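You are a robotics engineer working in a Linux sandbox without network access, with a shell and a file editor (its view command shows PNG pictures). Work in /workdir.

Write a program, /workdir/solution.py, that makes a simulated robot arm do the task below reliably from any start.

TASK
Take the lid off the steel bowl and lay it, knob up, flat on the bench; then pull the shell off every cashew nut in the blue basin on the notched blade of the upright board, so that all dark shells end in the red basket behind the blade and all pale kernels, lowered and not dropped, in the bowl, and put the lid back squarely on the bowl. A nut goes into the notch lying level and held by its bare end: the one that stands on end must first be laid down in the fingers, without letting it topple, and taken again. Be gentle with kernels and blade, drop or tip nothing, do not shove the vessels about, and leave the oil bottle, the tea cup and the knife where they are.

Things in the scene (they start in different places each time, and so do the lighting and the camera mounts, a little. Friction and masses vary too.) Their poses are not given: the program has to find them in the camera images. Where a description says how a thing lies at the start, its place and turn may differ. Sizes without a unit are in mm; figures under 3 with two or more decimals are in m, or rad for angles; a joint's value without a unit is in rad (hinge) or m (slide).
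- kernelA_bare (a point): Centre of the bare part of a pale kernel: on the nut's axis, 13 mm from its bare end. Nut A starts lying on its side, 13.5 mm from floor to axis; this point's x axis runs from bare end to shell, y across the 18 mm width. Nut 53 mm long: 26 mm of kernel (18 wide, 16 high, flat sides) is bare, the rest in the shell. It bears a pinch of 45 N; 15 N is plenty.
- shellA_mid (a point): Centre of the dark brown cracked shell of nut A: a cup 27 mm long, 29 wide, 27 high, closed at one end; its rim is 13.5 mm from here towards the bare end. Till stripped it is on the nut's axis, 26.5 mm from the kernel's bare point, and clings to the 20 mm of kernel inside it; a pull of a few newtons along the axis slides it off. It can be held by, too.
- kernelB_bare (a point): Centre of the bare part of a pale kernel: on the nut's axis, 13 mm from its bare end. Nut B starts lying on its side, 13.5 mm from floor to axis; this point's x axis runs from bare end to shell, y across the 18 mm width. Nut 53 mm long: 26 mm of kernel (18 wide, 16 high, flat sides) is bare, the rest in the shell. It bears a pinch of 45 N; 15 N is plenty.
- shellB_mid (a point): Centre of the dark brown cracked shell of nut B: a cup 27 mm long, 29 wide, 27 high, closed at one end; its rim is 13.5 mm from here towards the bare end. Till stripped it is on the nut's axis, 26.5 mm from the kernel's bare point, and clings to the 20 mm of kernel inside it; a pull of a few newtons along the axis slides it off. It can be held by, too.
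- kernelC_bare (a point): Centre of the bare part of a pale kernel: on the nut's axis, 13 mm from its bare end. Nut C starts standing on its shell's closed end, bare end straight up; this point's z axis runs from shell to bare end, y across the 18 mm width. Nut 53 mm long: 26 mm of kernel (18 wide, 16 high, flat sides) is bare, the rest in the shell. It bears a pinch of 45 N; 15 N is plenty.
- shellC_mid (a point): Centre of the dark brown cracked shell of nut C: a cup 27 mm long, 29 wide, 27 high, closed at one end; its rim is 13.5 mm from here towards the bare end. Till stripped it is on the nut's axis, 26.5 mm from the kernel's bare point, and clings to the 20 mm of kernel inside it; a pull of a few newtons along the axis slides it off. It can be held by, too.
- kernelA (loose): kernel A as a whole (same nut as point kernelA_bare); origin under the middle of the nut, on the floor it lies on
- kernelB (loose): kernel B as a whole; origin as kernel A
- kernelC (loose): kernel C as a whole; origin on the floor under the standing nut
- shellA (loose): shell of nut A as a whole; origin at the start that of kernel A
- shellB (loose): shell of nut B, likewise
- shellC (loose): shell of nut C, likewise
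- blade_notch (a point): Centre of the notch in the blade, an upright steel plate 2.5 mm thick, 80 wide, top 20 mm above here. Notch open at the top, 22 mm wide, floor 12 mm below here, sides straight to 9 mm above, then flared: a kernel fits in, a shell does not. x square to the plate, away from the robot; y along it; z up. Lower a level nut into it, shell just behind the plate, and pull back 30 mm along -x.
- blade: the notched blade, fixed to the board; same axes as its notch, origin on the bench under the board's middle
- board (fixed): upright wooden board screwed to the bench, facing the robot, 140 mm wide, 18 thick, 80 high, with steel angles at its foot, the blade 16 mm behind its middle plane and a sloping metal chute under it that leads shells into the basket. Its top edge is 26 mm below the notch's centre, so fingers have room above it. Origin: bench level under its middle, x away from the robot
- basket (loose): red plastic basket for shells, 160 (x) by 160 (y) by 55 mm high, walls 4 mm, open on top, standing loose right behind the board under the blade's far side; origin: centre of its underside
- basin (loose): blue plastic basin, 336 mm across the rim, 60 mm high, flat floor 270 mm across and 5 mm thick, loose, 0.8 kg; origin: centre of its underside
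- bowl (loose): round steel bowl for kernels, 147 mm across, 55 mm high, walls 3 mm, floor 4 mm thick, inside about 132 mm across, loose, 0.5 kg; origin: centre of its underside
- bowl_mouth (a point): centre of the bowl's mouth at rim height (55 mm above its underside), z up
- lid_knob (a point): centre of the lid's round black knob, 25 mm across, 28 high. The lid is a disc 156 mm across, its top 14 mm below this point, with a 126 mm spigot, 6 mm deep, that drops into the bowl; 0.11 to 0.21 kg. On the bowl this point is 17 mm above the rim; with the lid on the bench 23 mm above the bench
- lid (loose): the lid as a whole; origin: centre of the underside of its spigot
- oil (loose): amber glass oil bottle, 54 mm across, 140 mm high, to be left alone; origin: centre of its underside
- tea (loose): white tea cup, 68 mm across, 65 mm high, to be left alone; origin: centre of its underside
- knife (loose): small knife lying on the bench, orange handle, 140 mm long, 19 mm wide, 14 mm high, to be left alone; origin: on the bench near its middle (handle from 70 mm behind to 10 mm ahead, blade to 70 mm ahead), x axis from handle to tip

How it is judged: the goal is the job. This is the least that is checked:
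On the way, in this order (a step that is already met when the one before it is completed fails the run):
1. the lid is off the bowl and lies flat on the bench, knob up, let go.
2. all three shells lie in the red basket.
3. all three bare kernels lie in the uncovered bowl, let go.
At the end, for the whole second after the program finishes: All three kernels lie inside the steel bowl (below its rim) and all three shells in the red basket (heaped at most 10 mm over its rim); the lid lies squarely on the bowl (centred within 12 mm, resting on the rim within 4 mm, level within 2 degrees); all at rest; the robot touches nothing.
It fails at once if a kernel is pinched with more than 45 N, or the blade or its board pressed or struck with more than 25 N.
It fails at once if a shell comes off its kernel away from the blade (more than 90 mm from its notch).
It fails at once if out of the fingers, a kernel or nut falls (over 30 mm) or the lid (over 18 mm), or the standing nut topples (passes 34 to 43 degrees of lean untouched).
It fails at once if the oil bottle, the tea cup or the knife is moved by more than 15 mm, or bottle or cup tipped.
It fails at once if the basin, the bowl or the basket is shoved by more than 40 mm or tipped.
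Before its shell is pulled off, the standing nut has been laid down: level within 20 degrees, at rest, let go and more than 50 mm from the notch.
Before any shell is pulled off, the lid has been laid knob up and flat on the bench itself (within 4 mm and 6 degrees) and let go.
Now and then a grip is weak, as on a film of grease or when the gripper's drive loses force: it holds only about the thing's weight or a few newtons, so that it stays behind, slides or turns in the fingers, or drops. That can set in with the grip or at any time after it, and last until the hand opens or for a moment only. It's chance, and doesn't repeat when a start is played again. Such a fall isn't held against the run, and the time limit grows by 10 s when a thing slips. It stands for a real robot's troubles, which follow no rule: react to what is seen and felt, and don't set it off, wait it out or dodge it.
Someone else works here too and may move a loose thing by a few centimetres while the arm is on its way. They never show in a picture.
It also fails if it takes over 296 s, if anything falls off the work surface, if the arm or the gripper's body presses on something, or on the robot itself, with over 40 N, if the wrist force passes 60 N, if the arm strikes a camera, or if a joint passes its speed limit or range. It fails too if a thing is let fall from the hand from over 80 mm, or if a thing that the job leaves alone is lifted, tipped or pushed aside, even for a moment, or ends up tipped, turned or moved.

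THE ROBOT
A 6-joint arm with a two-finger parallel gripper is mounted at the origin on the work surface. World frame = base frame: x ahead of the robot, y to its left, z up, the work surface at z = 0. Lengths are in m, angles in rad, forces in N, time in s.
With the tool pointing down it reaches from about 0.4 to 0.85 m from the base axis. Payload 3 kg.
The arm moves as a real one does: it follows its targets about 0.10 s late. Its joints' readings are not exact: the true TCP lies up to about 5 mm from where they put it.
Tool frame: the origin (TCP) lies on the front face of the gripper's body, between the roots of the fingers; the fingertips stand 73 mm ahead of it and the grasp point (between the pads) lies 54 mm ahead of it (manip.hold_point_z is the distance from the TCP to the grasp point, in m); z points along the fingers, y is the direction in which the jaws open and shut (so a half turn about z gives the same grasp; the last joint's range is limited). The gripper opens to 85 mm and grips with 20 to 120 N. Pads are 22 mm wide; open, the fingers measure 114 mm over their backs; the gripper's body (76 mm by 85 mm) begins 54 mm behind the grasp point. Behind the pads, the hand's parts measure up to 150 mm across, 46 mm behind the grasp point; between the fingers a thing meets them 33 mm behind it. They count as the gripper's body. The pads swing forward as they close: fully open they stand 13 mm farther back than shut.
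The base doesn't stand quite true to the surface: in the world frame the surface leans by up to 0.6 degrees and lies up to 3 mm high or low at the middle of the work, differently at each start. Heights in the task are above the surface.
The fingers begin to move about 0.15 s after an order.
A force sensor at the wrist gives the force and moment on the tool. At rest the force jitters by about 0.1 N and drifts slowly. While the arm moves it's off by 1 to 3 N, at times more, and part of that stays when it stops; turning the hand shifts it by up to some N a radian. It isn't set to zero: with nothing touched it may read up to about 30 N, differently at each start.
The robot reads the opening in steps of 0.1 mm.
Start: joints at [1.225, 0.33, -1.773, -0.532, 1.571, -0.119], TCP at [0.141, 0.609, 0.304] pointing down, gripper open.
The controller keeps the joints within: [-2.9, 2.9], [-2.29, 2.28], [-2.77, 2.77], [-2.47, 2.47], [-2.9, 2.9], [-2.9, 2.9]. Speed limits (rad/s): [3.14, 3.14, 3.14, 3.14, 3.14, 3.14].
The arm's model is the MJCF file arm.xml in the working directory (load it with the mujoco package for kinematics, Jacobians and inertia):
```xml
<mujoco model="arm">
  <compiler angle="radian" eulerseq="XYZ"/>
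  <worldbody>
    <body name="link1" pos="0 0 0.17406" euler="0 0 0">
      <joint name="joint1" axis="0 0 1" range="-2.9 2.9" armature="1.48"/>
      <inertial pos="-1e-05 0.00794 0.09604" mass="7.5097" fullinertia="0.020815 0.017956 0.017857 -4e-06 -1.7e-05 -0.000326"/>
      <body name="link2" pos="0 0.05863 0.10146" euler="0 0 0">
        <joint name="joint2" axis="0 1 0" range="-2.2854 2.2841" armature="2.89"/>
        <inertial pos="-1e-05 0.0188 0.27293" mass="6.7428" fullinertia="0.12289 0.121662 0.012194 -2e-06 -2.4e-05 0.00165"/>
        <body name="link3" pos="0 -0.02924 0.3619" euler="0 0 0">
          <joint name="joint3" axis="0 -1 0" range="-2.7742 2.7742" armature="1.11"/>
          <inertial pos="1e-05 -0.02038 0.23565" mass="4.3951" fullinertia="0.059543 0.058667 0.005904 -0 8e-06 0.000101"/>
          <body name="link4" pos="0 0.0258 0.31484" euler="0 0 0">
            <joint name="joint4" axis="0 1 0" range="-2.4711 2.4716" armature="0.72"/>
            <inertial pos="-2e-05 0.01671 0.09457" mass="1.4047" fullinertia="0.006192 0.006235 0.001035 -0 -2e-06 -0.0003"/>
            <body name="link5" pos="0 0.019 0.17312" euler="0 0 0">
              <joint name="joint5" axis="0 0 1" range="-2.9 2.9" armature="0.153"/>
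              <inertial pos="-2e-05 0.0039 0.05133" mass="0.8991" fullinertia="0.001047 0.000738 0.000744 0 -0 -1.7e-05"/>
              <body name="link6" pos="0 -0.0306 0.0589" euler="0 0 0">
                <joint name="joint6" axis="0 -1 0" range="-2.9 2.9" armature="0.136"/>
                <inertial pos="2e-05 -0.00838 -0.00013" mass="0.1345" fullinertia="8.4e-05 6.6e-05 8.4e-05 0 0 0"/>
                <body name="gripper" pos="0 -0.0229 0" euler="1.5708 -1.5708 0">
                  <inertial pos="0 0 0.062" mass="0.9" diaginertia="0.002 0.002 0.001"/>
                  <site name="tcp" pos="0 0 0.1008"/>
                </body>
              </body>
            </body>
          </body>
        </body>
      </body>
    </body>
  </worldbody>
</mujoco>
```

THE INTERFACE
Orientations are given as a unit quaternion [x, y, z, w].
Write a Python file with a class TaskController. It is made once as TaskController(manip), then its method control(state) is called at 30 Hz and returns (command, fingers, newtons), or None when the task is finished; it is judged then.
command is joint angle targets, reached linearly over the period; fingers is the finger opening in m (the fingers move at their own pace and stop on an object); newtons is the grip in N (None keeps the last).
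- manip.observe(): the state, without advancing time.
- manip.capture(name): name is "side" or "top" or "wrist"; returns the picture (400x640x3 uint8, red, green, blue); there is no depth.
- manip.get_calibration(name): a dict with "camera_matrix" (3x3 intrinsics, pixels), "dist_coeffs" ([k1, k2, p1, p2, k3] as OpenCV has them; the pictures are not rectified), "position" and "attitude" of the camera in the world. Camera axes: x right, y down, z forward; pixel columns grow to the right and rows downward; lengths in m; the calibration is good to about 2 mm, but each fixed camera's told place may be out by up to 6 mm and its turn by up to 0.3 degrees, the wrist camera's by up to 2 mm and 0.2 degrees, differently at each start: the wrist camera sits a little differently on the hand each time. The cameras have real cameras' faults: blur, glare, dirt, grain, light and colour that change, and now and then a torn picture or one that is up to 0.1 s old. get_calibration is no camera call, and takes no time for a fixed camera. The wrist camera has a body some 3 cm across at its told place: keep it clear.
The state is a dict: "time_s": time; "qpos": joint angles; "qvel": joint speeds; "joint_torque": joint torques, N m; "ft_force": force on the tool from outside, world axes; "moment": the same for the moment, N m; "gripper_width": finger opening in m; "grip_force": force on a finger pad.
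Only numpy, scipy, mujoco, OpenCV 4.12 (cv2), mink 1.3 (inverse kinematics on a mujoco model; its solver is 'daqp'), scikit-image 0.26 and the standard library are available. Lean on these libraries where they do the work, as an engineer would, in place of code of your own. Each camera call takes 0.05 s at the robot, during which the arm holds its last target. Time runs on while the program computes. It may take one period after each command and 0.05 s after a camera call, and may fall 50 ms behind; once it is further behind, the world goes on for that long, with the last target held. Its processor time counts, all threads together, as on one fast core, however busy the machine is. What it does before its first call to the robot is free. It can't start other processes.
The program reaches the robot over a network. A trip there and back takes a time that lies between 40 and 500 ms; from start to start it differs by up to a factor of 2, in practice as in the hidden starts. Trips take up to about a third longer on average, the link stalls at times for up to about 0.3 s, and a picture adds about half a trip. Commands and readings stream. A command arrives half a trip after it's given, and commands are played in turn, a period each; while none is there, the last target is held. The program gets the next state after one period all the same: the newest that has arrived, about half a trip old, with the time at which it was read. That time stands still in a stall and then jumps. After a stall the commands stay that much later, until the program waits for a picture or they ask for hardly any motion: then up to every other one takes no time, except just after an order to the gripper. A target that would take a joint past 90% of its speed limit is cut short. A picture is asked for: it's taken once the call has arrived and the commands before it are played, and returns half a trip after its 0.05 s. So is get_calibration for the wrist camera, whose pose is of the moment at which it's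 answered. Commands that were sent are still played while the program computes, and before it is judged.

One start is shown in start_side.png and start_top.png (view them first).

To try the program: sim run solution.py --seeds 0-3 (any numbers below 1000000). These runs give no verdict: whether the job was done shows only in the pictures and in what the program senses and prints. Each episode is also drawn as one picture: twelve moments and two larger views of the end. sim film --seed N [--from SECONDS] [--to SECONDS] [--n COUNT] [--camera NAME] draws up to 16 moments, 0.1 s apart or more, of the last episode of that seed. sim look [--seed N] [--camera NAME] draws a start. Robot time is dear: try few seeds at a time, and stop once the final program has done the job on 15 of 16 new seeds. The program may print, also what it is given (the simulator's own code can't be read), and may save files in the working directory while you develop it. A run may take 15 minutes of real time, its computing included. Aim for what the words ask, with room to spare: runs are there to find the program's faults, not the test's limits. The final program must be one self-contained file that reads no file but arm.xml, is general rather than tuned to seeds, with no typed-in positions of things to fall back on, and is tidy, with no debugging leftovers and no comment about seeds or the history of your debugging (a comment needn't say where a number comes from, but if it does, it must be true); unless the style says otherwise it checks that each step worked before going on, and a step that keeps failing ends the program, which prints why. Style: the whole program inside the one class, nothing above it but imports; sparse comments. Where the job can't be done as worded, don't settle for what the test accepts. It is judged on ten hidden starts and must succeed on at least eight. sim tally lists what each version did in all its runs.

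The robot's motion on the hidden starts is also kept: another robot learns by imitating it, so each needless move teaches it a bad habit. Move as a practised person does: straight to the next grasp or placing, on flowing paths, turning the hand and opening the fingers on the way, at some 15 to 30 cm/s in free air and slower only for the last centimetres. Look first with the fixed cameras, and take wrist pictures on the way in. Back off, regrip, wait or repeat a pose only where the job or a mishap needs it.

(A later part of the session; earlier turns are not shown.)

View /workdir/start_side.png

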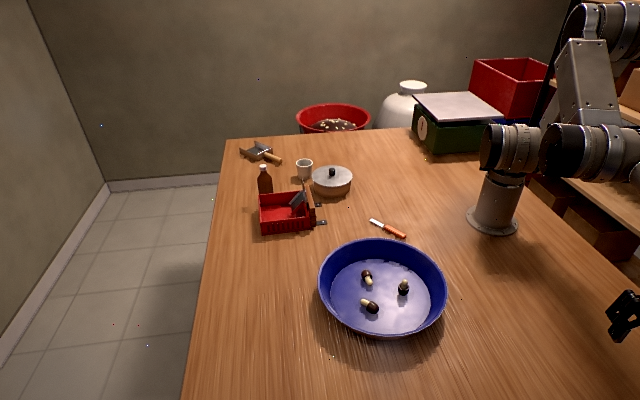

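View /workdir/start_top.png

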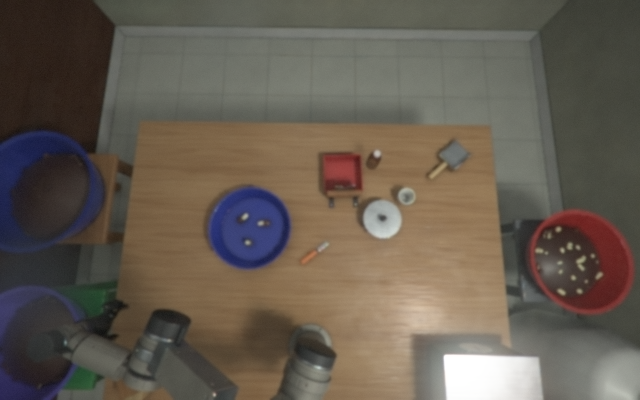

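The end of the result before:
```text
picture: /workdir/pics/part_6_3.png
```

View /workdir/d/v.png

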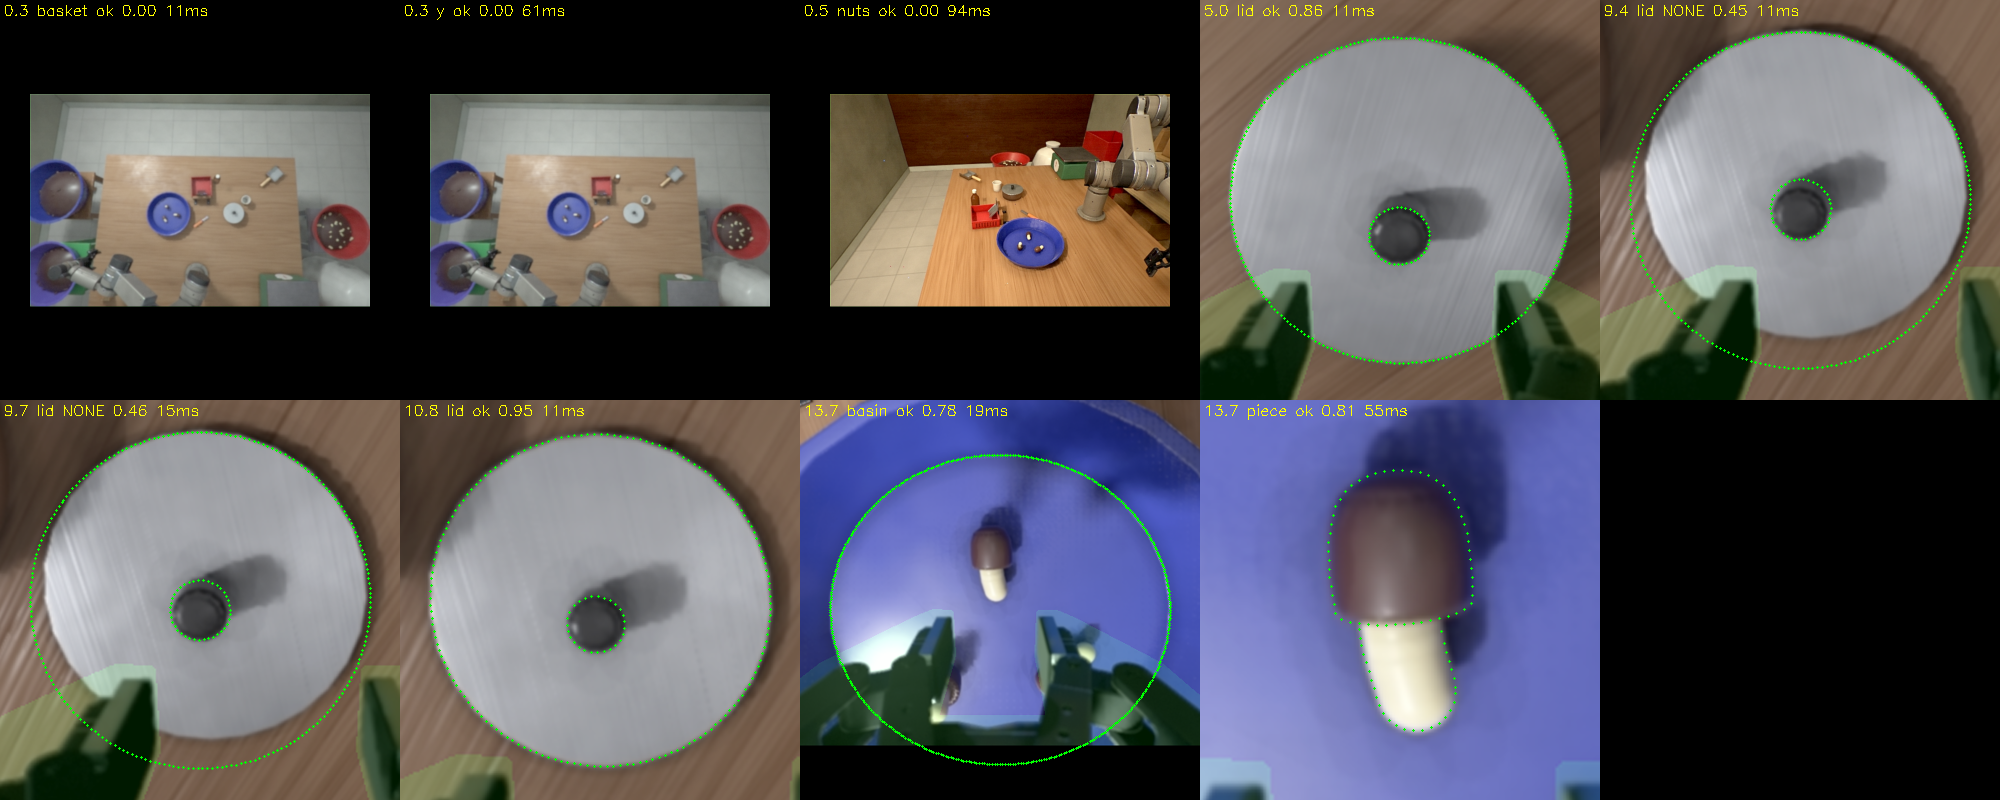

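```bash
cd /workdir && cat > dev/e7.py <<'E'
import sys; sys.path.insert(0,'dev')
from ed import *
between('f','''        _, pose, _ = self.scan(view, [("lid", guess)]''','''    def find_bowl''','''        for z in (guess[2], self.level(guess) + self.LID_ON_BENCH):
            _, pose, _ = self.scan(view, [("lid", np.r_[guess[:2], z, guess[3:]])], 0.08, 0.003, 0.09)[0]
            pose, match = self.fit(view, "lid", pose, (0.02, 0.02, 0.02, 0, 0.2, 0.2), (14, 8, 5, 3, 2))
            if match > 0.6:
                return pose
        return None

''')
E
python dev/e7.py; python dev/off.py; sim run dev/dbg.py --seeds 100-103
```

```text
seed 100: ran (80.18 s, 0.75 s of it while the program computed)
  peaks (forces smoothed over 0.04 s; joint_speed as a share of its limit): {'wrist_N': 15.36, 'joint_speed': 0.47}
  printed:
    key 0.69509
      basin off by 14 at 14.4
    The top camera makes out fewer than 2 shells in the basket
    The top camera makes out fewer than 3 shells in the basket
    lid on? True [ 1.2833 -0.7611] 1.2562608142469913 [-1.1202 -0.4125] [0.7599 0.5381]
    Done in 78.8 s
    weak: []
    F: lid_of=15 pick=1 strip=2 pull=2 deposi=6 pick=1 strip=2 pull=2 deposi=8 pick_s=2 lay_do=4 pick=2 strip=2 pull=2 deposi=8 lid_on=16 lid_on=2 gripmax 29
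      pull y -0.2..1.1 z -1.0..0.0 F [ 2.2  1.1 -0.8];  pull y -0.2..0.5 z -0.9..0.5 F [2.3 0.8 0.5];  pull y -0.0..1.1 z -0.9..0.1 F [ 2.   0.6 -1.2];
    min match {'lid': 0.89, 'basin': 0.77, 'piece': 0.77, 'heldl': 0.69, 'board': 0.61, 'heldk': 0.67, 'bowl': 0.65, 'kernels': 0.83, 'held_lid': 0.65} levels [-0.4 -0.7 -2.   0.1 -0.9 -0.4]
    w=sh0.0 lid_off@0 w=24.2 w=[T7.7] approach@11 pick@14 w=17.5 strip@16 pull@21 deposit@22 w=sh0.6 w=[T1.5] approach@27 pick@31 w=17.5 strip@33 pull@37 deposit@39 w=sh1.1 w=sh1.1 w=[T1.6] approach@44 pick_standing@48 w=16.7 lay_down@51 w=[T8.6] approach@55 pick@56 w=15.4 strip@58 pull@63 deposit@64 w=sh1.3 w=sh1.2 w=[T1.5] lid_on@69 w=24.2 w=[T5.9] lid_on@78
seed 101: ran (81.85 s, 0.73 s of it while the program computed)
  peaks (forces smoothed over 0.04 s; joint_speed as a share of its limit): {'wrist_N': 14.92, 'joint_speed': 0.75}
  printed:
    key 0.69342
    The top camera makes out fewer than 3 shells in the basket
    At 71.6 s, putting the lid back: it slipped out of the fingers
    lid on? True [ 1.3082 -0.9133] 0.17471976029424102 [-0.7634  0.2765] [-0.5229 -0.0418]
    Done in 80.5 s
    weak: ['71.1+0.2']
    F: lid_of=19 pick=1 strip=2 pull=2 deposi=2 pick=1 strip=2 pull=2 deposi=2 pick_s=2 lay_do=5 pick=2 strip=2 pull=2 deposi=2 lid_on=6 lid_on=15 lid_on=2 gripmax 23
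      pull y -0.2..1.7 z -1.4..0.0 F [ 1.9 -0.9 -0.6];  pull y -0.1..1.7 z -1.3..0.0 F [ 2.  -0.8  0.5];  pull y -0.2..1.7 z -1.3..0.0 F [ 1.9 -1.1 -0.6];
    min match {'lid': 0.86, 'basin': 0.72, 'piece': 0.82, 'heldl': 0.74, 'board': 0.57, 'heldk': 0.78, 'bowl': 0.76, 'kernels': 0.83, 'held_lid': 0.85} levels [-0.7 -3.7 -3.7 -1.4 -2.4 -3.2]
    w=sh0.0 lid_off@0 w=24.2 w=[T5.0] approach@11 pick@14 w=17.5 strip@16 pull@21 deposit@22 w=sh0.6 w=[-0.0] approach@26 pick@30 w=17.4 strip@32 pull@36 deposit@38 w=sh1.3 w=[-0.0] approach@42 pick_standing@46 w=17.6 lay_down@49 w=[T4.3] approach@52 pick@54 w=17.4 strip@56 pull@61 deposit@62 w=sh2.0 w=sh2.0 w=[-0.0] lid_on@67 w=24.2 lid_on@72 w=24.2 w=[T4.8] lid_on@79
seed 102: stopped at 0.43 s: the program stopped with an error, or used up its computing time (0.43 s, 0.05 s of it while the program computed)
  peaks (forces smoothed over 0.04 s; joint_speed as a share of its limit): {'wrist_N': 0.01, 'joint_speed': 0.0}
  printed:
    Traceback (most recent call last):
      File "/workdir/dev/dbg.py", line 67, in control
        A=np.array(s.L['log']); w=(A[:,17]<8)&(A[:,23]==0)&(A[:,16]>.012)&(abs(np.gradient(A[:,16]))<2e-4)&(np.roll(A[:,23],14)==0); e=np.flatnonzero(np.diff(np.r_[0,w,0])).reshape(-1,2)
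                                                                               ~~~~~~~~~~~^^^^^^^^^
    ValueError: Shape of array too small to calculate a numerical gradient, at least (edge_order + 1) elements are required.
    key 0.69592
    Stopped at 0.0 s: the top camera does not show the basin, the basket and the lid
seed 103: ran (84.67 s, 0.73 s of it while the program computed)
  peaks (forces smoothed over 0.04 s; joint_speed as a share of its limit): {'wrist_N': 12.41, 'joint_speed': 0.76}
  printed:
    key 0.67097
      lid off by 15 at 5.9
    The top camera makes out fewer than 1 shells in the basket
    The top camera makes out fewer than 3 shells in the basket
    lid on? True [ 1.0714 -0.8127] 1.58449548742675 [-0.5085  0.0476] [0.3766 0.5098]
    Done in 83.3 s
    weak: []
    F: lid_of=13 pick=1 strip=2 pull=2 deposi=7 pick=1 strip=3 pull=2 deposi=6 pick_s=1 lay_do=6 pick=2 strip=3 pull=2 deposi=5 lid_on=15 lid_on=2 gripmax 27
      pull y -0.1..0.7 z -1.3..0.0 F [ 1.9 -0.6  0.5];  pull y -0.1..1.7 z -1.4..0.0 F [1.8 0.5 1. ];  pull y -0.1..0.9 z -0.9..0.0 F [1.7 0.6 0.6];
    min match {'lid': 0.89, 'basin': 0.71, 'piece': 0.73, 'heldl': 0.71, 'board': 0.63, 'heldk': 0.81, 'bowl': 0.8, 'kernels': 0.74, 'held_lid': 0.8} levels [-3.  -4.  -1.6 -1.4 -2.7 -2.7]
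    w=sh0.0 lid_off@1 w=24.2 w=[T7.0] approach@12 pick@16 w=17.4 strip@18 pull@23 deposit@25 w=sh0.0 w=sh0.0 w=[T1.7] approach@29 pick@34 w=17.4 strip@36 pull@42 deposit@43 w=sh1.4 w=[T1.4] approach@48 pick_standing@52 w=17.5 lay_down@55 w=[T6.9] approach@59 pick@60 w=17.4 strip@62 pull@67 deposit@69 w=sh1.3 w=sh1.2 w=[T1.4] lid_on@73 w=24.2 w=[T6.2] lid_on@82
seed 100 drawn, picture: /workdir/pics/film_37_100.png
seed 101 drawn, picture: /workdir/pics/film_37_101.png
seed 103 drawn, picture: /workdir/pics/film_37_103.png
4 run
```

```bash
cd /workdir && sim look --seed 102 --camera top; cat dev/probe.py dev/off.py; ls d | head -50
```

View /workdir/pics/film_37_100.png

```text
picture: /workdir/pics/look_1.png
import numpy as np, cv2, pickle, time, os, glob
class TaskController:
    def __init__(s, manip):
        s.m=manip
        print([a for a in dir(manip) if not a.startswith('_')], manip.hold_point_z)
        st=manip.observe(); print(st)
        D={}
        for n in ('side','top','wrist'):
            D[n]=[manip.capture(n) for _ in range(2)]; D[n+'c']=manip.get_calibration(n); print(n,D[n+'c'],manip.observe()['time_s'])
        D['st']=manip.observe()
        k='%.5f'%D['sidec']['position'][0]
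        print(k)
        pickle.dump(D,open('/workdir/d/probe_%s.pkl'%k,'wb'))
    def control(s,st): return None
import pickle,glob,cv2,numpy as np,time,sys,os
from scipy.spatial.transform import Rotation
np.set_printoptions(precision=2,suppress=True,linewidth=190)
os.chdir('/workdir')
src=''.join(open(f).read() for f in sorted(glob.glob('dev/p[0-9]_*.py')))
open('solution.py','w').write(src)
sys.path.insert(0,'/workdir')
from solution import TaskController as T
class Fake:
    def __init__(s,D): s.D=D
    def observe(s): return s.D['st']
    def get_calibration(s,n): return s.D[n+'c']
ks=['0.68586','0.69155','0.68020','0.65791','0.70546','0.66847','0.69127','0.66370']
Ds=[pickle.load(open(f'd/probe_{k}.pkl','rb')) for k in ks]
def ctl(i): return T(Fake(Ds[i]))
def sheet(ims,n=4,f='d/v.png'):
    ims=list(ims)
    while len(ims)%n: ims.append(ims[0]*0)
    cv2.imwrite(f,np.vstack([np.hstack(ims[i:i+n]) for i in range(0,len(ims),n)])[...,::-1])
def draw(c,v,items,txt='',S=400,zoom=6):
    ps=[c.project(v,c.place(c.outline(v,n,x,3)[0],x)) for n,x in items]
    p=np.vstack(ps).clip(0,[640,400]) if ps else np.array([[0,0],[640,400.]]); m=(p.min(0)+p.max(0))/2; f=min(zoom,S*.85/np.ptp(p,axis=0).max())
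    im=(255*(v['rgb']/255)**.8).astype('u1'); im[...,1]=np.where(v['clear']>0,im[...,1],np.minimum(im[...,1].astype(int)+25,255))
    im=cv2.warpAffine(im,np.array([[f,0,S/2-f*m[0]],[0,f,S/2-f*m[1]]]),(S,S),flags=cv2.INTER_CUBIC)
    for pp in ps:
        for z in (pp-m)*f+S/2: cv2.circle(im,tuple(int(round(w)) for w in z),1,(0,255,0),-1)
    cv2.putText(im,txt,(3,15),0,.5,(255,255,0),1); return im
ex1_0.65791.pkl
ex1_0.68020.pkl
ex1_0.68586.pkl
ex1_0.69155.pkl
o.png
p.png
probe_0.65791.pkl
probe_0.66370.pkl
probe_0.66847.pkl
probe_0.68020.pkl
probe_0.68586.pkl
probe_0.69127.pkl
probe_0.69155.pkl
probe_0.70546.pkl
run_0.65791.pkl
run_0.66370.pkl
run_0.66847.pkl
run_0.67097.pkl
run_0.68020.pkl
run_0.68586.pkl
run_0.69127.pkl
run_0.69155.pkl
run_0.69342.pkl
run_0.69509.pkl
run_0.70546.pkl
side.png
top.png
v.png
v2.png
v3.png
wr.png
```

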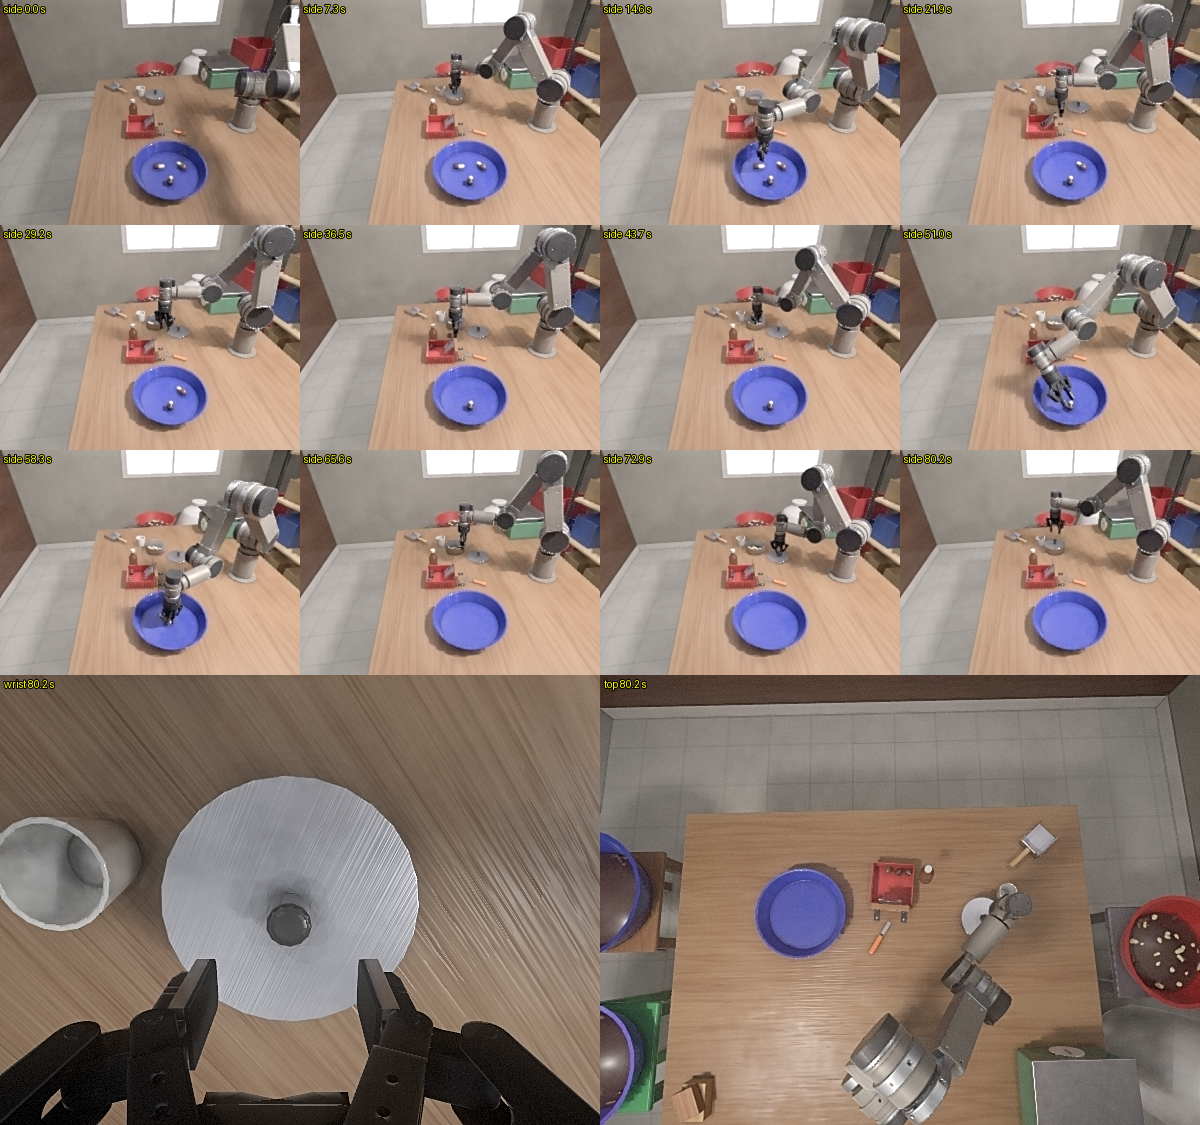

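```bash
cd /workdir && sed -i "s/^        print(\[a for.*//; s/; print(st)//; s/; print(n,D.*//" dev/probe.py && sim run dev/probe.py --seeds 102,200-222 | grep -E "^ +0\.[0-9]{5}$|^seed.*(ran|stopped)" | paste - - | awk '{print $2,$NF}' | tee d/keys.txt | tr '\n' ' '
```

View /workdir/pics/look_1.png

```text
102: 0.69592 200: 0.67638 201: 0.69518 202: 0.68206 203: 0.67786 204: 0.67007 205: 0.69237 206: 0.68947 207: 0.67332 208: 0.66948 209: 0.69090 210: 0.67344 211: 0.68281 212: 0.69641 213: 0.66041 214: 0.67060 215: 0.67837 216: 0.69944 217: 0.69488 218: 0.67348 219: 0.70533 220: 0.67865 221: 0.67429 222: 0.68738
```

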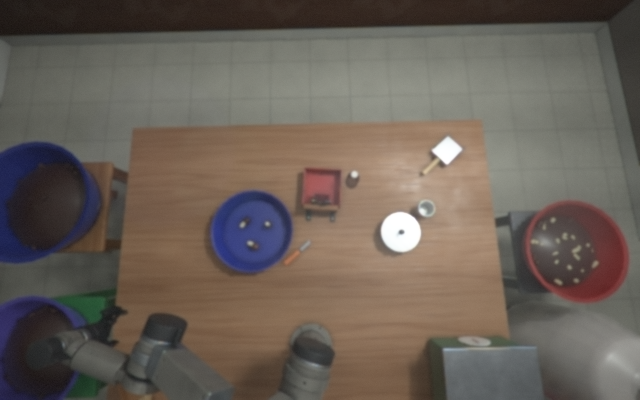

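```bash
cd /workdir && cat > dev/st.py <<'E'
from off import *
K=[l.split() for l in open('d/keys.txt')]+[(str(i),k) for i,k in enumerate(ks)]
def each():
    for s,k in K:
        D=pickle.load(open(f'd/probe_{k}.pkl','rb')); yield s,D,T(Fake(D))
if __name__=='__main__':
  for s,D,c in each():
    for j in (0,1):
        v=c.make_view('top',D['top'][j],c.q,.085)
        grid,tone,reach=c.work_area(v,c.RIM_Z); blue=tone[...,1]-tone[...,0]
        basin=c.roundest(grid,blue,reach,.168); reach&=np.linalg.norm(grid-basin[:3],axis=2)>.2
        lid,m=c.fit(v,'lid',c.roundest(grid,blue*reach,reach,.078),(.005,.005,0,0,0,0),(2,2))
        b=c.find_basket(v); r=np.sort(tone[...,0][reach])[::-1]
        print(s,'basin',basin[:2]*1000,'lid',lid[:2]*1000,'%.2f'%m,'basket',b and (b[0][:2]*1000,round(np.degrees(b[0][3]),1),round(b[1],2)),r[[100,400,800,1200,1600]])
E
python dev/st.py
```

```text
102: basin [466. 240.] lid [ 445.45 -371.82] 0.63 basket None [0.35 0.31 0.23 0.15 0.08]
102: basin [466. 240.] lid [ 445.41 -371.68] 0.62 basket None [0.35 0.31 0.23 0.15 0.08]
200: basin [550. 268.] lid [ 525.64 -359.29] 0.92 basket (array([657.5 , -90.39]), np.float64(8.9), np.float64(0.0)) [0.67 0.62 0.58 0.46 0.22]
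200: basin [550. 268.] lid [ 525.69 -359.25] 0.91 basket (array([657.5 , -90.39]), np.float64(8.9), np.float64(0.0)) [0.67 0.62 0.58 0.46 0.22]
201: basin [518. 232.] lid [ 496.79 -361.95] 0.82 basket (array([ 621.41, -111.43]), np.float64(-5.5), np.float64(0.0)) [0.58 0.48 0.45 0.39 0.2 ]
201: basin [518. 232.] lid [ 496.67 -361.82] 0.82 basket (array([ 621.41, -111.43]), np.float64(-5.5), np.float64(0.0)) [0.58 0.48 0.45 0.39 0.2 ]
202: basin [526. 292.] lid [ 459.3  -401.94] 0.92 basket (array([631.31, -72.31]), np.float64(-8.4), np.float64(0.0)) [0.7  0.62 0.58 0.46 0.23]
202: basin [526. 292.] lid [ 459.22 -401.94] 0.92 basket (array([630.81, -71.14]), np.float64(-9.5), np.float64(0.0)) [0.7  0.61 0.55 0.44 0.23]
203: basin [530. 268.] lid [ 471.96 -373.38] 0.93 basket (array([718., -54.]), np.float64(0.0), np.float64(0.0)) [0.69 0.6  0.54 0.44 0.19]
203: basin [530. 268.] lid [ 471.99 -373.41] 0.92 basket (array([718., -54.]), np.float64(0.0), np.float64(0.0)) [0.69 0.6  0.54 0.44 0.19]
204: basin [486. 312.] lid [ 501.78 -339.3 ] 0.91 basket (array([670., -26.]), np.float64(0.0), np.float64(0.0)) [0.45 0.4  0.37 0.29 0.14]
204: basin [486. 312.] lid [ 501.7  -339.34] 0.90 basket (array([670., -26.]), np.float64(0.0), np.float64(0.0)) [0.45 0.41 0.37 0.29 0.15]
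205: basin [582. 264.] lid [ 522.44 -348.67] 0.89 basket (array([681.54, -90.31]), np.float64(7.1), np.float64(0.0)) [0.41 0.37 0.29 0.22 0.11]
205: basin [582. 264.] lid [ 522.43 -348.76] 0.89 basket (array([681.75, -90.03]), np.float64(7.1), np.float64(0.0)) [0.41 0.37 0.29 0.23 0.11]
206: basin [570. 296.] lid [ 496.02 -389.71] 0.95 basket (array([662.89, -94.94]), np.float64(-9.1), np.float64(0.83)) [0.43 0.39 0.32 0.21 0.12]
206: basin [570. 296.] lid [ 496.03 -389.7 ] 0.94 basket (array([665.72, -95.96]), np.float64(-8.1), np.float64(1.44)) [0.43 0.39 0.32 0.21 0.12]
207: basin [554. 316.] lid [ 532.38 -350.72] 0.87 basket None [0.36 0.3  0.24 0.18 0.1 ]
207: basin [554. 316.] lid [ 532.37 -350.75] 0.87 basket None [0.35 0.3  0.24 0.18 0.11]
208: basin [530. 288.] lid [ 470.5  -270.49] 0.93 basket (array([649.6, -33.2]), np.float64(8.1), np.float64(0.0)) [0.52 0.47 0.44 0.37 0.16]
208: basin [530. 288.] lid [ 470.52 -270.5 ] 0.92 basket (array([649.6, -33.2]), np.float64(8.1), np.float64(0.0)) [0.52 0.48 0.44 0.37 0.17]
209: basin [482. 280.] lid [ 466.84 -280.52] 0.89 basket (array([692.,  18.]), np.float64(-2.5), np.float64(0.29)) [0.5  0.32 0.26 0.22 0.12]
209: basin [482. 280.] lid [ 466.71 -280.52] 0.90 basket (array([692.01,  18.29]), np.float64(-2.7), np.float64(0.35)) [0.51 0.32 0.26 0.22 0.12]
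210: basin [570. 256.] lid [ 526.02 -356.65] 0.87 basket (array([692.05, -53.39]), np.float64(-4.4), np.float64(0.88)) [0.53 0.42 0.34 0.26 0.13]
210: basin [570. 256.] lid [ 525.87 -356.45] 0.87 basket (array([692.2 , -52.85]), np.float64(-3.7), np.float64(0.61)) [0.53 0.43 0.35 0.26 0.13]
211: basin [514. 252.] lid [ 488.44 -288.97] 0.96 basket None [0.4  0.37 0.28 0.18 0.1 ]
211: basin [514. 252.] lid [ 488.6 -288.9] 0.96 basket None [0.4  0.36 0.27 0.18 0.1 ]
212: basin [542. 260.] lid [ 517.24 -278.79] 0.91 basket (array([ 712., -116.]), np.float64(0.0), np.float64(0.0)) [0.71 0.61 0.56 0.41 0.19]
212: basin [542. 260.] lid [ 517.52 -278.84] 0.91 basket (array([ 712., -116.]), np.float64(0.0), np.float64(0.0)) [0.71 0.61 0.56 0.42 0.2 ]
213: basin [474. 252.] lid [ 478.13 -359.89] 0.91 basket None [0.33 0.31 0.26 0.2  0.11]
213: basin [474. 252.] lid [ 478.17 -359.92] 0.91 basket None [0.33 0.3  0.26 0.21 0.11]
214: basin [458. 268.] lid [ 443.53 -339.31] 0.79 basket (array([658.86,  16.66]), np.float64(6.1), np.float64(0.0)) [0.6  0.48 0.44 0.32 0.17]
214: basin [458. 268.] lid [ 443.54 -339.32] 0.79 basket (array([658.86,  16.66]), np.float64(6.1), np.float64(0.0)) [0.6  0.48 0.44 0.32 0.17]
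215: basin [590. 240.] lid [ 513.17 -313.39] 0.91 basket (array([669.47, -49.21]), np.float64(5.5), np.float64(0.0)) [0.66 0.5  0.46 0.36 0.17]
215: basin [590. 240.] lid [ 513.09 -313.51] 0.92 basket (array([669.05, -48.87]), np.float64(5.5), np.float64(0.0)) [0.64 0.5  0.45 0.36 0.17]
216: basin [562. 296.] lid [ 459.72 -345.4 ] 0.89 basket (array([ 672.83, -118.07]), np.float64(-9.2), np.float64(0.0)) [0.68 0.62 0.57 0.43 0.2 ]
216: basin [562. 296.] lid [ 459.83 -345.46] 0.89 basket (array([ 672.75, -117.99]), np.float64(-8.9), np.float64(0.0)) [0.68 0.62 0.57 0.42 0.2 ]
217: basin [486. 332.] lid [ 478.55 -307.  ] 0.79 basket (array([706.29,  14.43]), np.float64(10.6), np.float64(0.0)) [0.69 0.58 0.52 0.41 0.2 ]
217: basin [486. 332.] lid [ 478.53 -307.  ] 0.79 basket (array([705.55,  13.79]), np.float64(9.8), np.float64(0.0)) [0.69 0.58 0.53 0.41 0.2 ]
218: basin [582. 276.] lid [ 540.53 -313.12] 0.91 basket None [0.41 0.36 0.26 0.14 0.09]
218: basin [582. 276.] lid [ 540.57 -313.13] 0.91 basket None [0.41 0.36 0.25 0.14 0.09]
219: basin [550. 288.] lid [ 561.01 -283.33] 0.92 basket (array([663.3,  27.7]), np.float64(8.9), np.float64(0.0)) [0.58 0.5  0.46 0.36 0.16]
219: basin [550. 288.] lid [ 561.03 -283.41] 0.93 basket (array([663.3,  27.7]), np.float64(8.9), np.float64(0.0)) [0.59 0.5  0.46 0.35 0.16]
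220: basin [586. 236.] lid [ 503.32 -315.48] 0.87 basket (array([715.73, -90.14]), np.float64(4.9), np.float64(0.0)) [0.68 0.54 0.5  0.36 0.18]
220: basin [586. 236.] lid [ 503.3  -315.38] 0.86 basket (array([714., -90.]), np.float64(5.2), np.float64(0.0)) [0.67 0.53 0.5  0.36 0.18]
221: basin [514. 228.] lid [ 481.25 -280.58] 0.92 basket (array([686.41, -89.73]), np.float64(6.3), np.float64(0.0)) [0.66 0.61 0.56 0.39 0.18]
221: basin [514. 228.] lid [ 481.33 -280.58] 0.92 basket (array([686.41, -89.73]), np.float64(6.3), np.float64(0.0)) [0.65 0.61 0.57 0.39 0.19]
222: basin [526. 308.] lid [ 557.37 -330.83] 0.92 basket (array([662.74,  -8.14]), np.float64(11.6), np.float64(0.0)) [0.63 0.45 0.4  0.33 0.16]
222: basin [526. 308.] lid [ 557.74 -330.81] 0.91 basket (array([662.46,  -8.31]), np.float64(11.3), np.float64(0.0)) [0.62 0.45 0.41 0.32 0.16]
0 basin [534. 320.] lid [ 470.74 -307.86] 0.84 basket (array([693.16, -19.88]), np.float64(-8.1), np.float64(1.65)) [0.58 0.49 0.37 0.22 0.13]
0 basin [534. 320.] lid [ 470.74 -307.79] 0.84 basket (array([693.12, -20.16]), np.float64(-8.1), np.float64(1.71)) [0.58 0.5  0.37 0.22 0.13]
1 basin [514. 324.] lid [ 515.86 -305.91] 0.95 basket (array([684.34, -17.12]), np.float64(7.4), np.float64(0.0)) [0.64 0.56 0.52 0.4  0.18]
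1 basin [514. 324.] lid [ 515.84 -305.91] 0.95 basket (array([684.15, -17.23]), np.float64(7.1), np.float64(0.0)) [0.64 0.56 0.52 0.39 0.18]
2 basin [570. 248.] lid [ 569.   -260.83] 0.91 basket (array([685.58, -53.84]), np.float64(5.7), np.float64(0.0)) [0.66 0.59 0.52 0.37 0.18]
2 basin [570. 248.] lid [ 568.93 -260.81] 0.90 basket (array([685.42, -50.79]), np.float64(3.6), np.float64(0.0)) [0.71 0.6  0.54 0.37 0.17]
3 basin [450. 220.] lid [ 468.2  -275.54] 0.95 basket (array([674.94, -28.52]), np.float64(3.7), np.float64(0.0)) [0.67 0.54 0.47 0.34 0.16]
3 basin [450. 220.] lid [ 468.18 -275.55] 0.94 basket (array([674.8 , -28.82]), np.float64(3.6), np.float64(0.0)) [0.68 0.54 0.47 0.34 0.16]
4 basin [498. 304.] lid [ 491.32 -312.67] 0.94 basket (array([632.14,   2.21]), np.float64(10.3), np.float64(0.0)) [0.67 0.6  0.56 0.43 0.18]
4 basin [498. 304.] lid [ 491.3  -312.63] 0.94 basket (array([631.97,   2.18]), np.float64(10.3), np.float64(0.0)) [0.66 0.59 0.56 0.43 0.18]
5 basin [502. 284.] lid [ 467.94 -326.01] 0.97 basket (array([620., -16.]), np.float64(0.0), np.float64(0.0)) [0.53 0.5  0.4  0.26 0.13]
5 basin [502. 284.] lid [ 467.92 -326.01] 0.97 basket (array([620., -16.]), np.float64(0.0), np.float64(0.0)) [0.53 0.51 0.4  0.26 0.13]
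6 basin [522. 328.] lid [ 543.56 -346.57] 0.90 basket (array([692., -56.]), np.float64(0.0), np.float64(0.0)) [0.67 0.61 0.54 0.4  0.17]
6 basin [522. 328.] lid [ 543.52 -346.59] 0.90 basket (array([694., -56.]), np.float64(0.0), np.float64(0.0)) [0.69 0.61 0.55 0.41 0.18]
7 basin [502. 348.] lid [ 469.82 -328.09] 0.92 basket (array([614., -50.]), np.float64(-6.3), np.float64(0.0)) [0.58 0.5  0.48 0.3  0.14]
7 basin [502. 348.] lid [ 469.75 -328.18] 0.92 basket (array([614.33, -50.16]), np.float64(-6.7), np.float64(0.0)) [0.58 0.51 0.48 0.3  0.14]
```

```bash
cd /workdir && cat > dev/st2.py <<'E'
from st import *
out=[]
for s,D,c in each():
    v=c.make_view('top',D['top'][0],c.q,.085)
    grid,tone,reach=c.work_area(v,c.RIM_Z); r=cv2.blur(tone[...,0]*reach,(25,25)); ctr=grid.reshape(-1,3)[r.argmax()]
    g,uv=c.plan_view(v,ctr,60,.002); a=c.sample(v['rgb'],uv)[::-1,::-1]; t=c.sample(v['tone'],uv)[::-1,::-1,0]; t=(t-np.median(t[:5]))/r.max()
    im=np.hstack([a.clip(0,255),np.dstack([(t*170).clip(0,255)]*3)]).astype('u1'); im=cv2.resize(im,None,fx=1.6,fy=1.6); cv2.putText(im,s,(3,15),0,.5,(255,255,0)); out.append(im)
sheet(out,5)
E
python dev/st2.py
```

View /workdir/d/v.png

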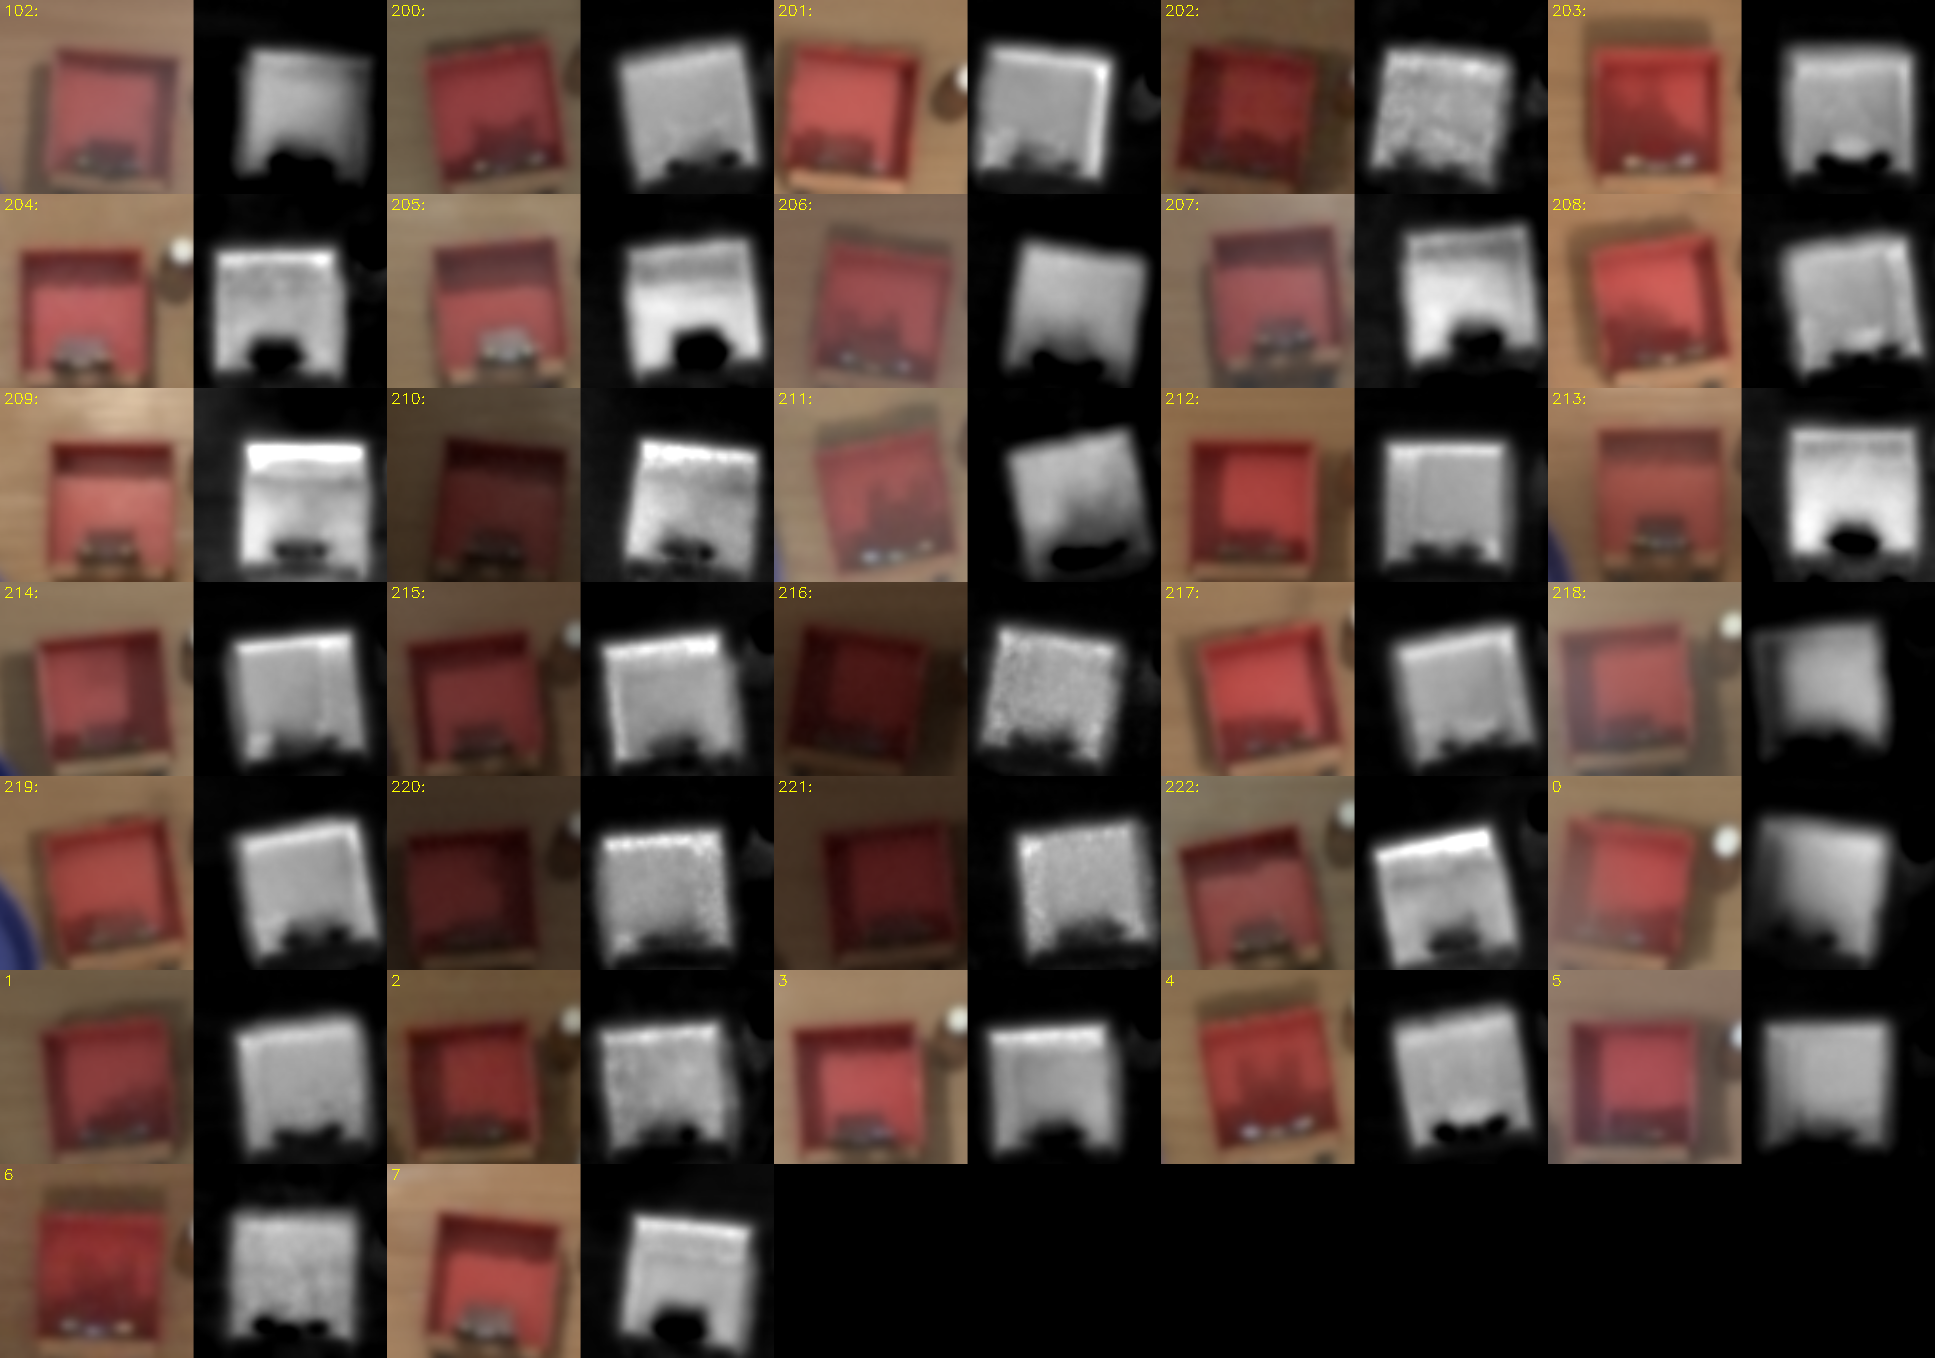

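```bash
cd /workdir && cat > dev/e8.py <<'E'
import sys; sys.path.insert(0,'dev')
from ed import *
between('f','''    def find_basket(self''','''    def survey''','''    def find_basket(self, view, guess):
        turned = [("basket", guess + (0, 0, 0, turn, 0, 0)) for turn in np.radians(np.arange(-21, 22, 3))]
        _, pose, _ = self.scan(view, turned, 0.04, 0.004, 0.13)[0]
        pose, match = self.fit(view, "basket", pose, (0.005, 0.005, 0, 0.05, 0, 0), (1, 1))
        return pose if match > 0.4 else None

''')
sub('f','''        basket, _ = self.find_basket(view) or (None, 0)
''','''        basket = self.find_basket(view, self.roundest(grid, tone[..., 0] * reach, reach, 0.08))
''')
sub('f','''self.place((-0.075, 0, self.NOTCH_Z), basket)''','''self.place((-0.075, 0, self.NOTCH_Z - self.RIM_Z), basket)''')
sub('v','''            "board": board,''','''            "basket": [(line((80, y, 0), end), 0, True) for y, end in ((80, (80, -80, 0)), (80, (-50, 80, 0)), (-80, (-50, -80, 0)))],
            "board": board,''')
sub('m','''frame(self.basket, -0.08, 0.08, 0.08, z, z) for z in (0.015, 0.035, 0.055)''','''frame(self.basket, -0.08, 0.08, 0.08, z, z) for z in (-0.04, -0.02, 0)''')
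E
python dev/e8.py; cat > dev/st2.py <<'E'
from st import *
out=[]
for s,D,c in each():
    v=c.make_view('top',D['top'][0],c.q,.085); M=[]; f=c.fit
    c.fit=lambda *a:(M.append(f(*a)),M[-1])[1]
    t=time.process_time(); r=c.survey(v); t=time.process_time()-t
    out.append(draw(c,v,[('basket',M[-1][0])],s+' %.2f %dms'%(M[-1][1],t*1000),S=240)); print(s,M[-1][0][:2]*1000,np.degrees(M[-1][0][3]).round(1),end=' | ')
sheet(out,8)
E
python dev/st2.py; cat > dev/st3.py <<'E'
from show import *
for k in sorted(glob.glob('d/run_*.pkl')):
    L,c=load(k[6:-4]); w=[w for w in L['views'] if w[0]=='top'][0]; r=c.survey(c.make_view(*w[:4])); b=[f['r'] for f in L['fits'] if f['n']=='find_board' and f['r'] is not None][0]
    print(k,(b[:3]-r[2][:3])@c.turn(b)*1000,np.degrees(b[3]-r[2][3]).round(1))
E
echo; python dev/st3.py
```

View /workdir/d/v.png

```text
102: [640.8  -53.63] -5.0 | 200: [655.74 -90.14] 9.3 | 201: [ 618.54 -109.72] -7.1 | 202: [626.27 -70.77] -6.3 | 203: [714.83 -52.12] -1.1 | 204: [664.02 -24.75] 0.6 | 205: [677.26 -90.13] 5.7 | 206: [649.65 -93.39] -8.9 | 207: [697.68 -38.34] 5.0 | 208: [644.98 -33.59] 6.5 | 209: [685.22  14.48] -0.1 | 210: [684.89 -56.92] -5.8 | 211: [627.65 -43.95] 11.4 | 212: [ 707.57 -115.31] -0.1 | 213: [619.71 -23.16] 0.3 | 214: [651.9   15.79] 5.9 | 215: [661.7  -48.61] 7.1 | 216: [ 666.1  -116.13] -8.7 | 217: [698.95  12.8 ] 8.9 | 218: [689.97 -35.27] 5.0 | 219: [655.36  27.98] 9.6 | 220: [708.13 -91.57] 3.8 | 221: [680.47 -89.86] 6.7 | 222: [656.12  -9.68] 11.6 | 0 [697.78 -13.75] -8.9 | 1 [677.31 -16.57] 6.5 | 2 [677.79 -52.24] 5.2 | 3 [668.77 -28.08] 4.1 | 4 [627.39   1.73] 9.1 | 5 [613.77 -16.2 ] 1.6 | 6 [689.48 -56.55] -0.6 | 7 [610.05 -49.38] -6.5 | 
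d/run_0.65791.pkl [ 5.93  8.31 -4.02] -0.4
d/run_0.66370.pkl [8.48 5.34 0.37] -0.2
d/run_0.66847.pkl [ 7.46  4.66 -0.61] -1.2
d/run_0.67097.pkl [  3.11 -10.79  -2.32] 0.3
d/run_0.68020.pkl [ 1.5   3.05 -0.58] -1.0
d/run_0.68586.pkl [-10.23   0.77   2.88] 0.3
d/run_0.69127.pkl [4.59 5.92 2.95] -1.6
d/run_0.69155.pkl [ 7.61 -4.31  0.2 ] -1.8
d/run_0.69342.pkl [ 0.96 -6.54 -2.73] 2.5
d/run_0.69509.pkl [ 5.16 14.47 -0.  ] -1.5
d/run_0.70546.pkl [ 7.49 -1.12  2.92] 1.0
```

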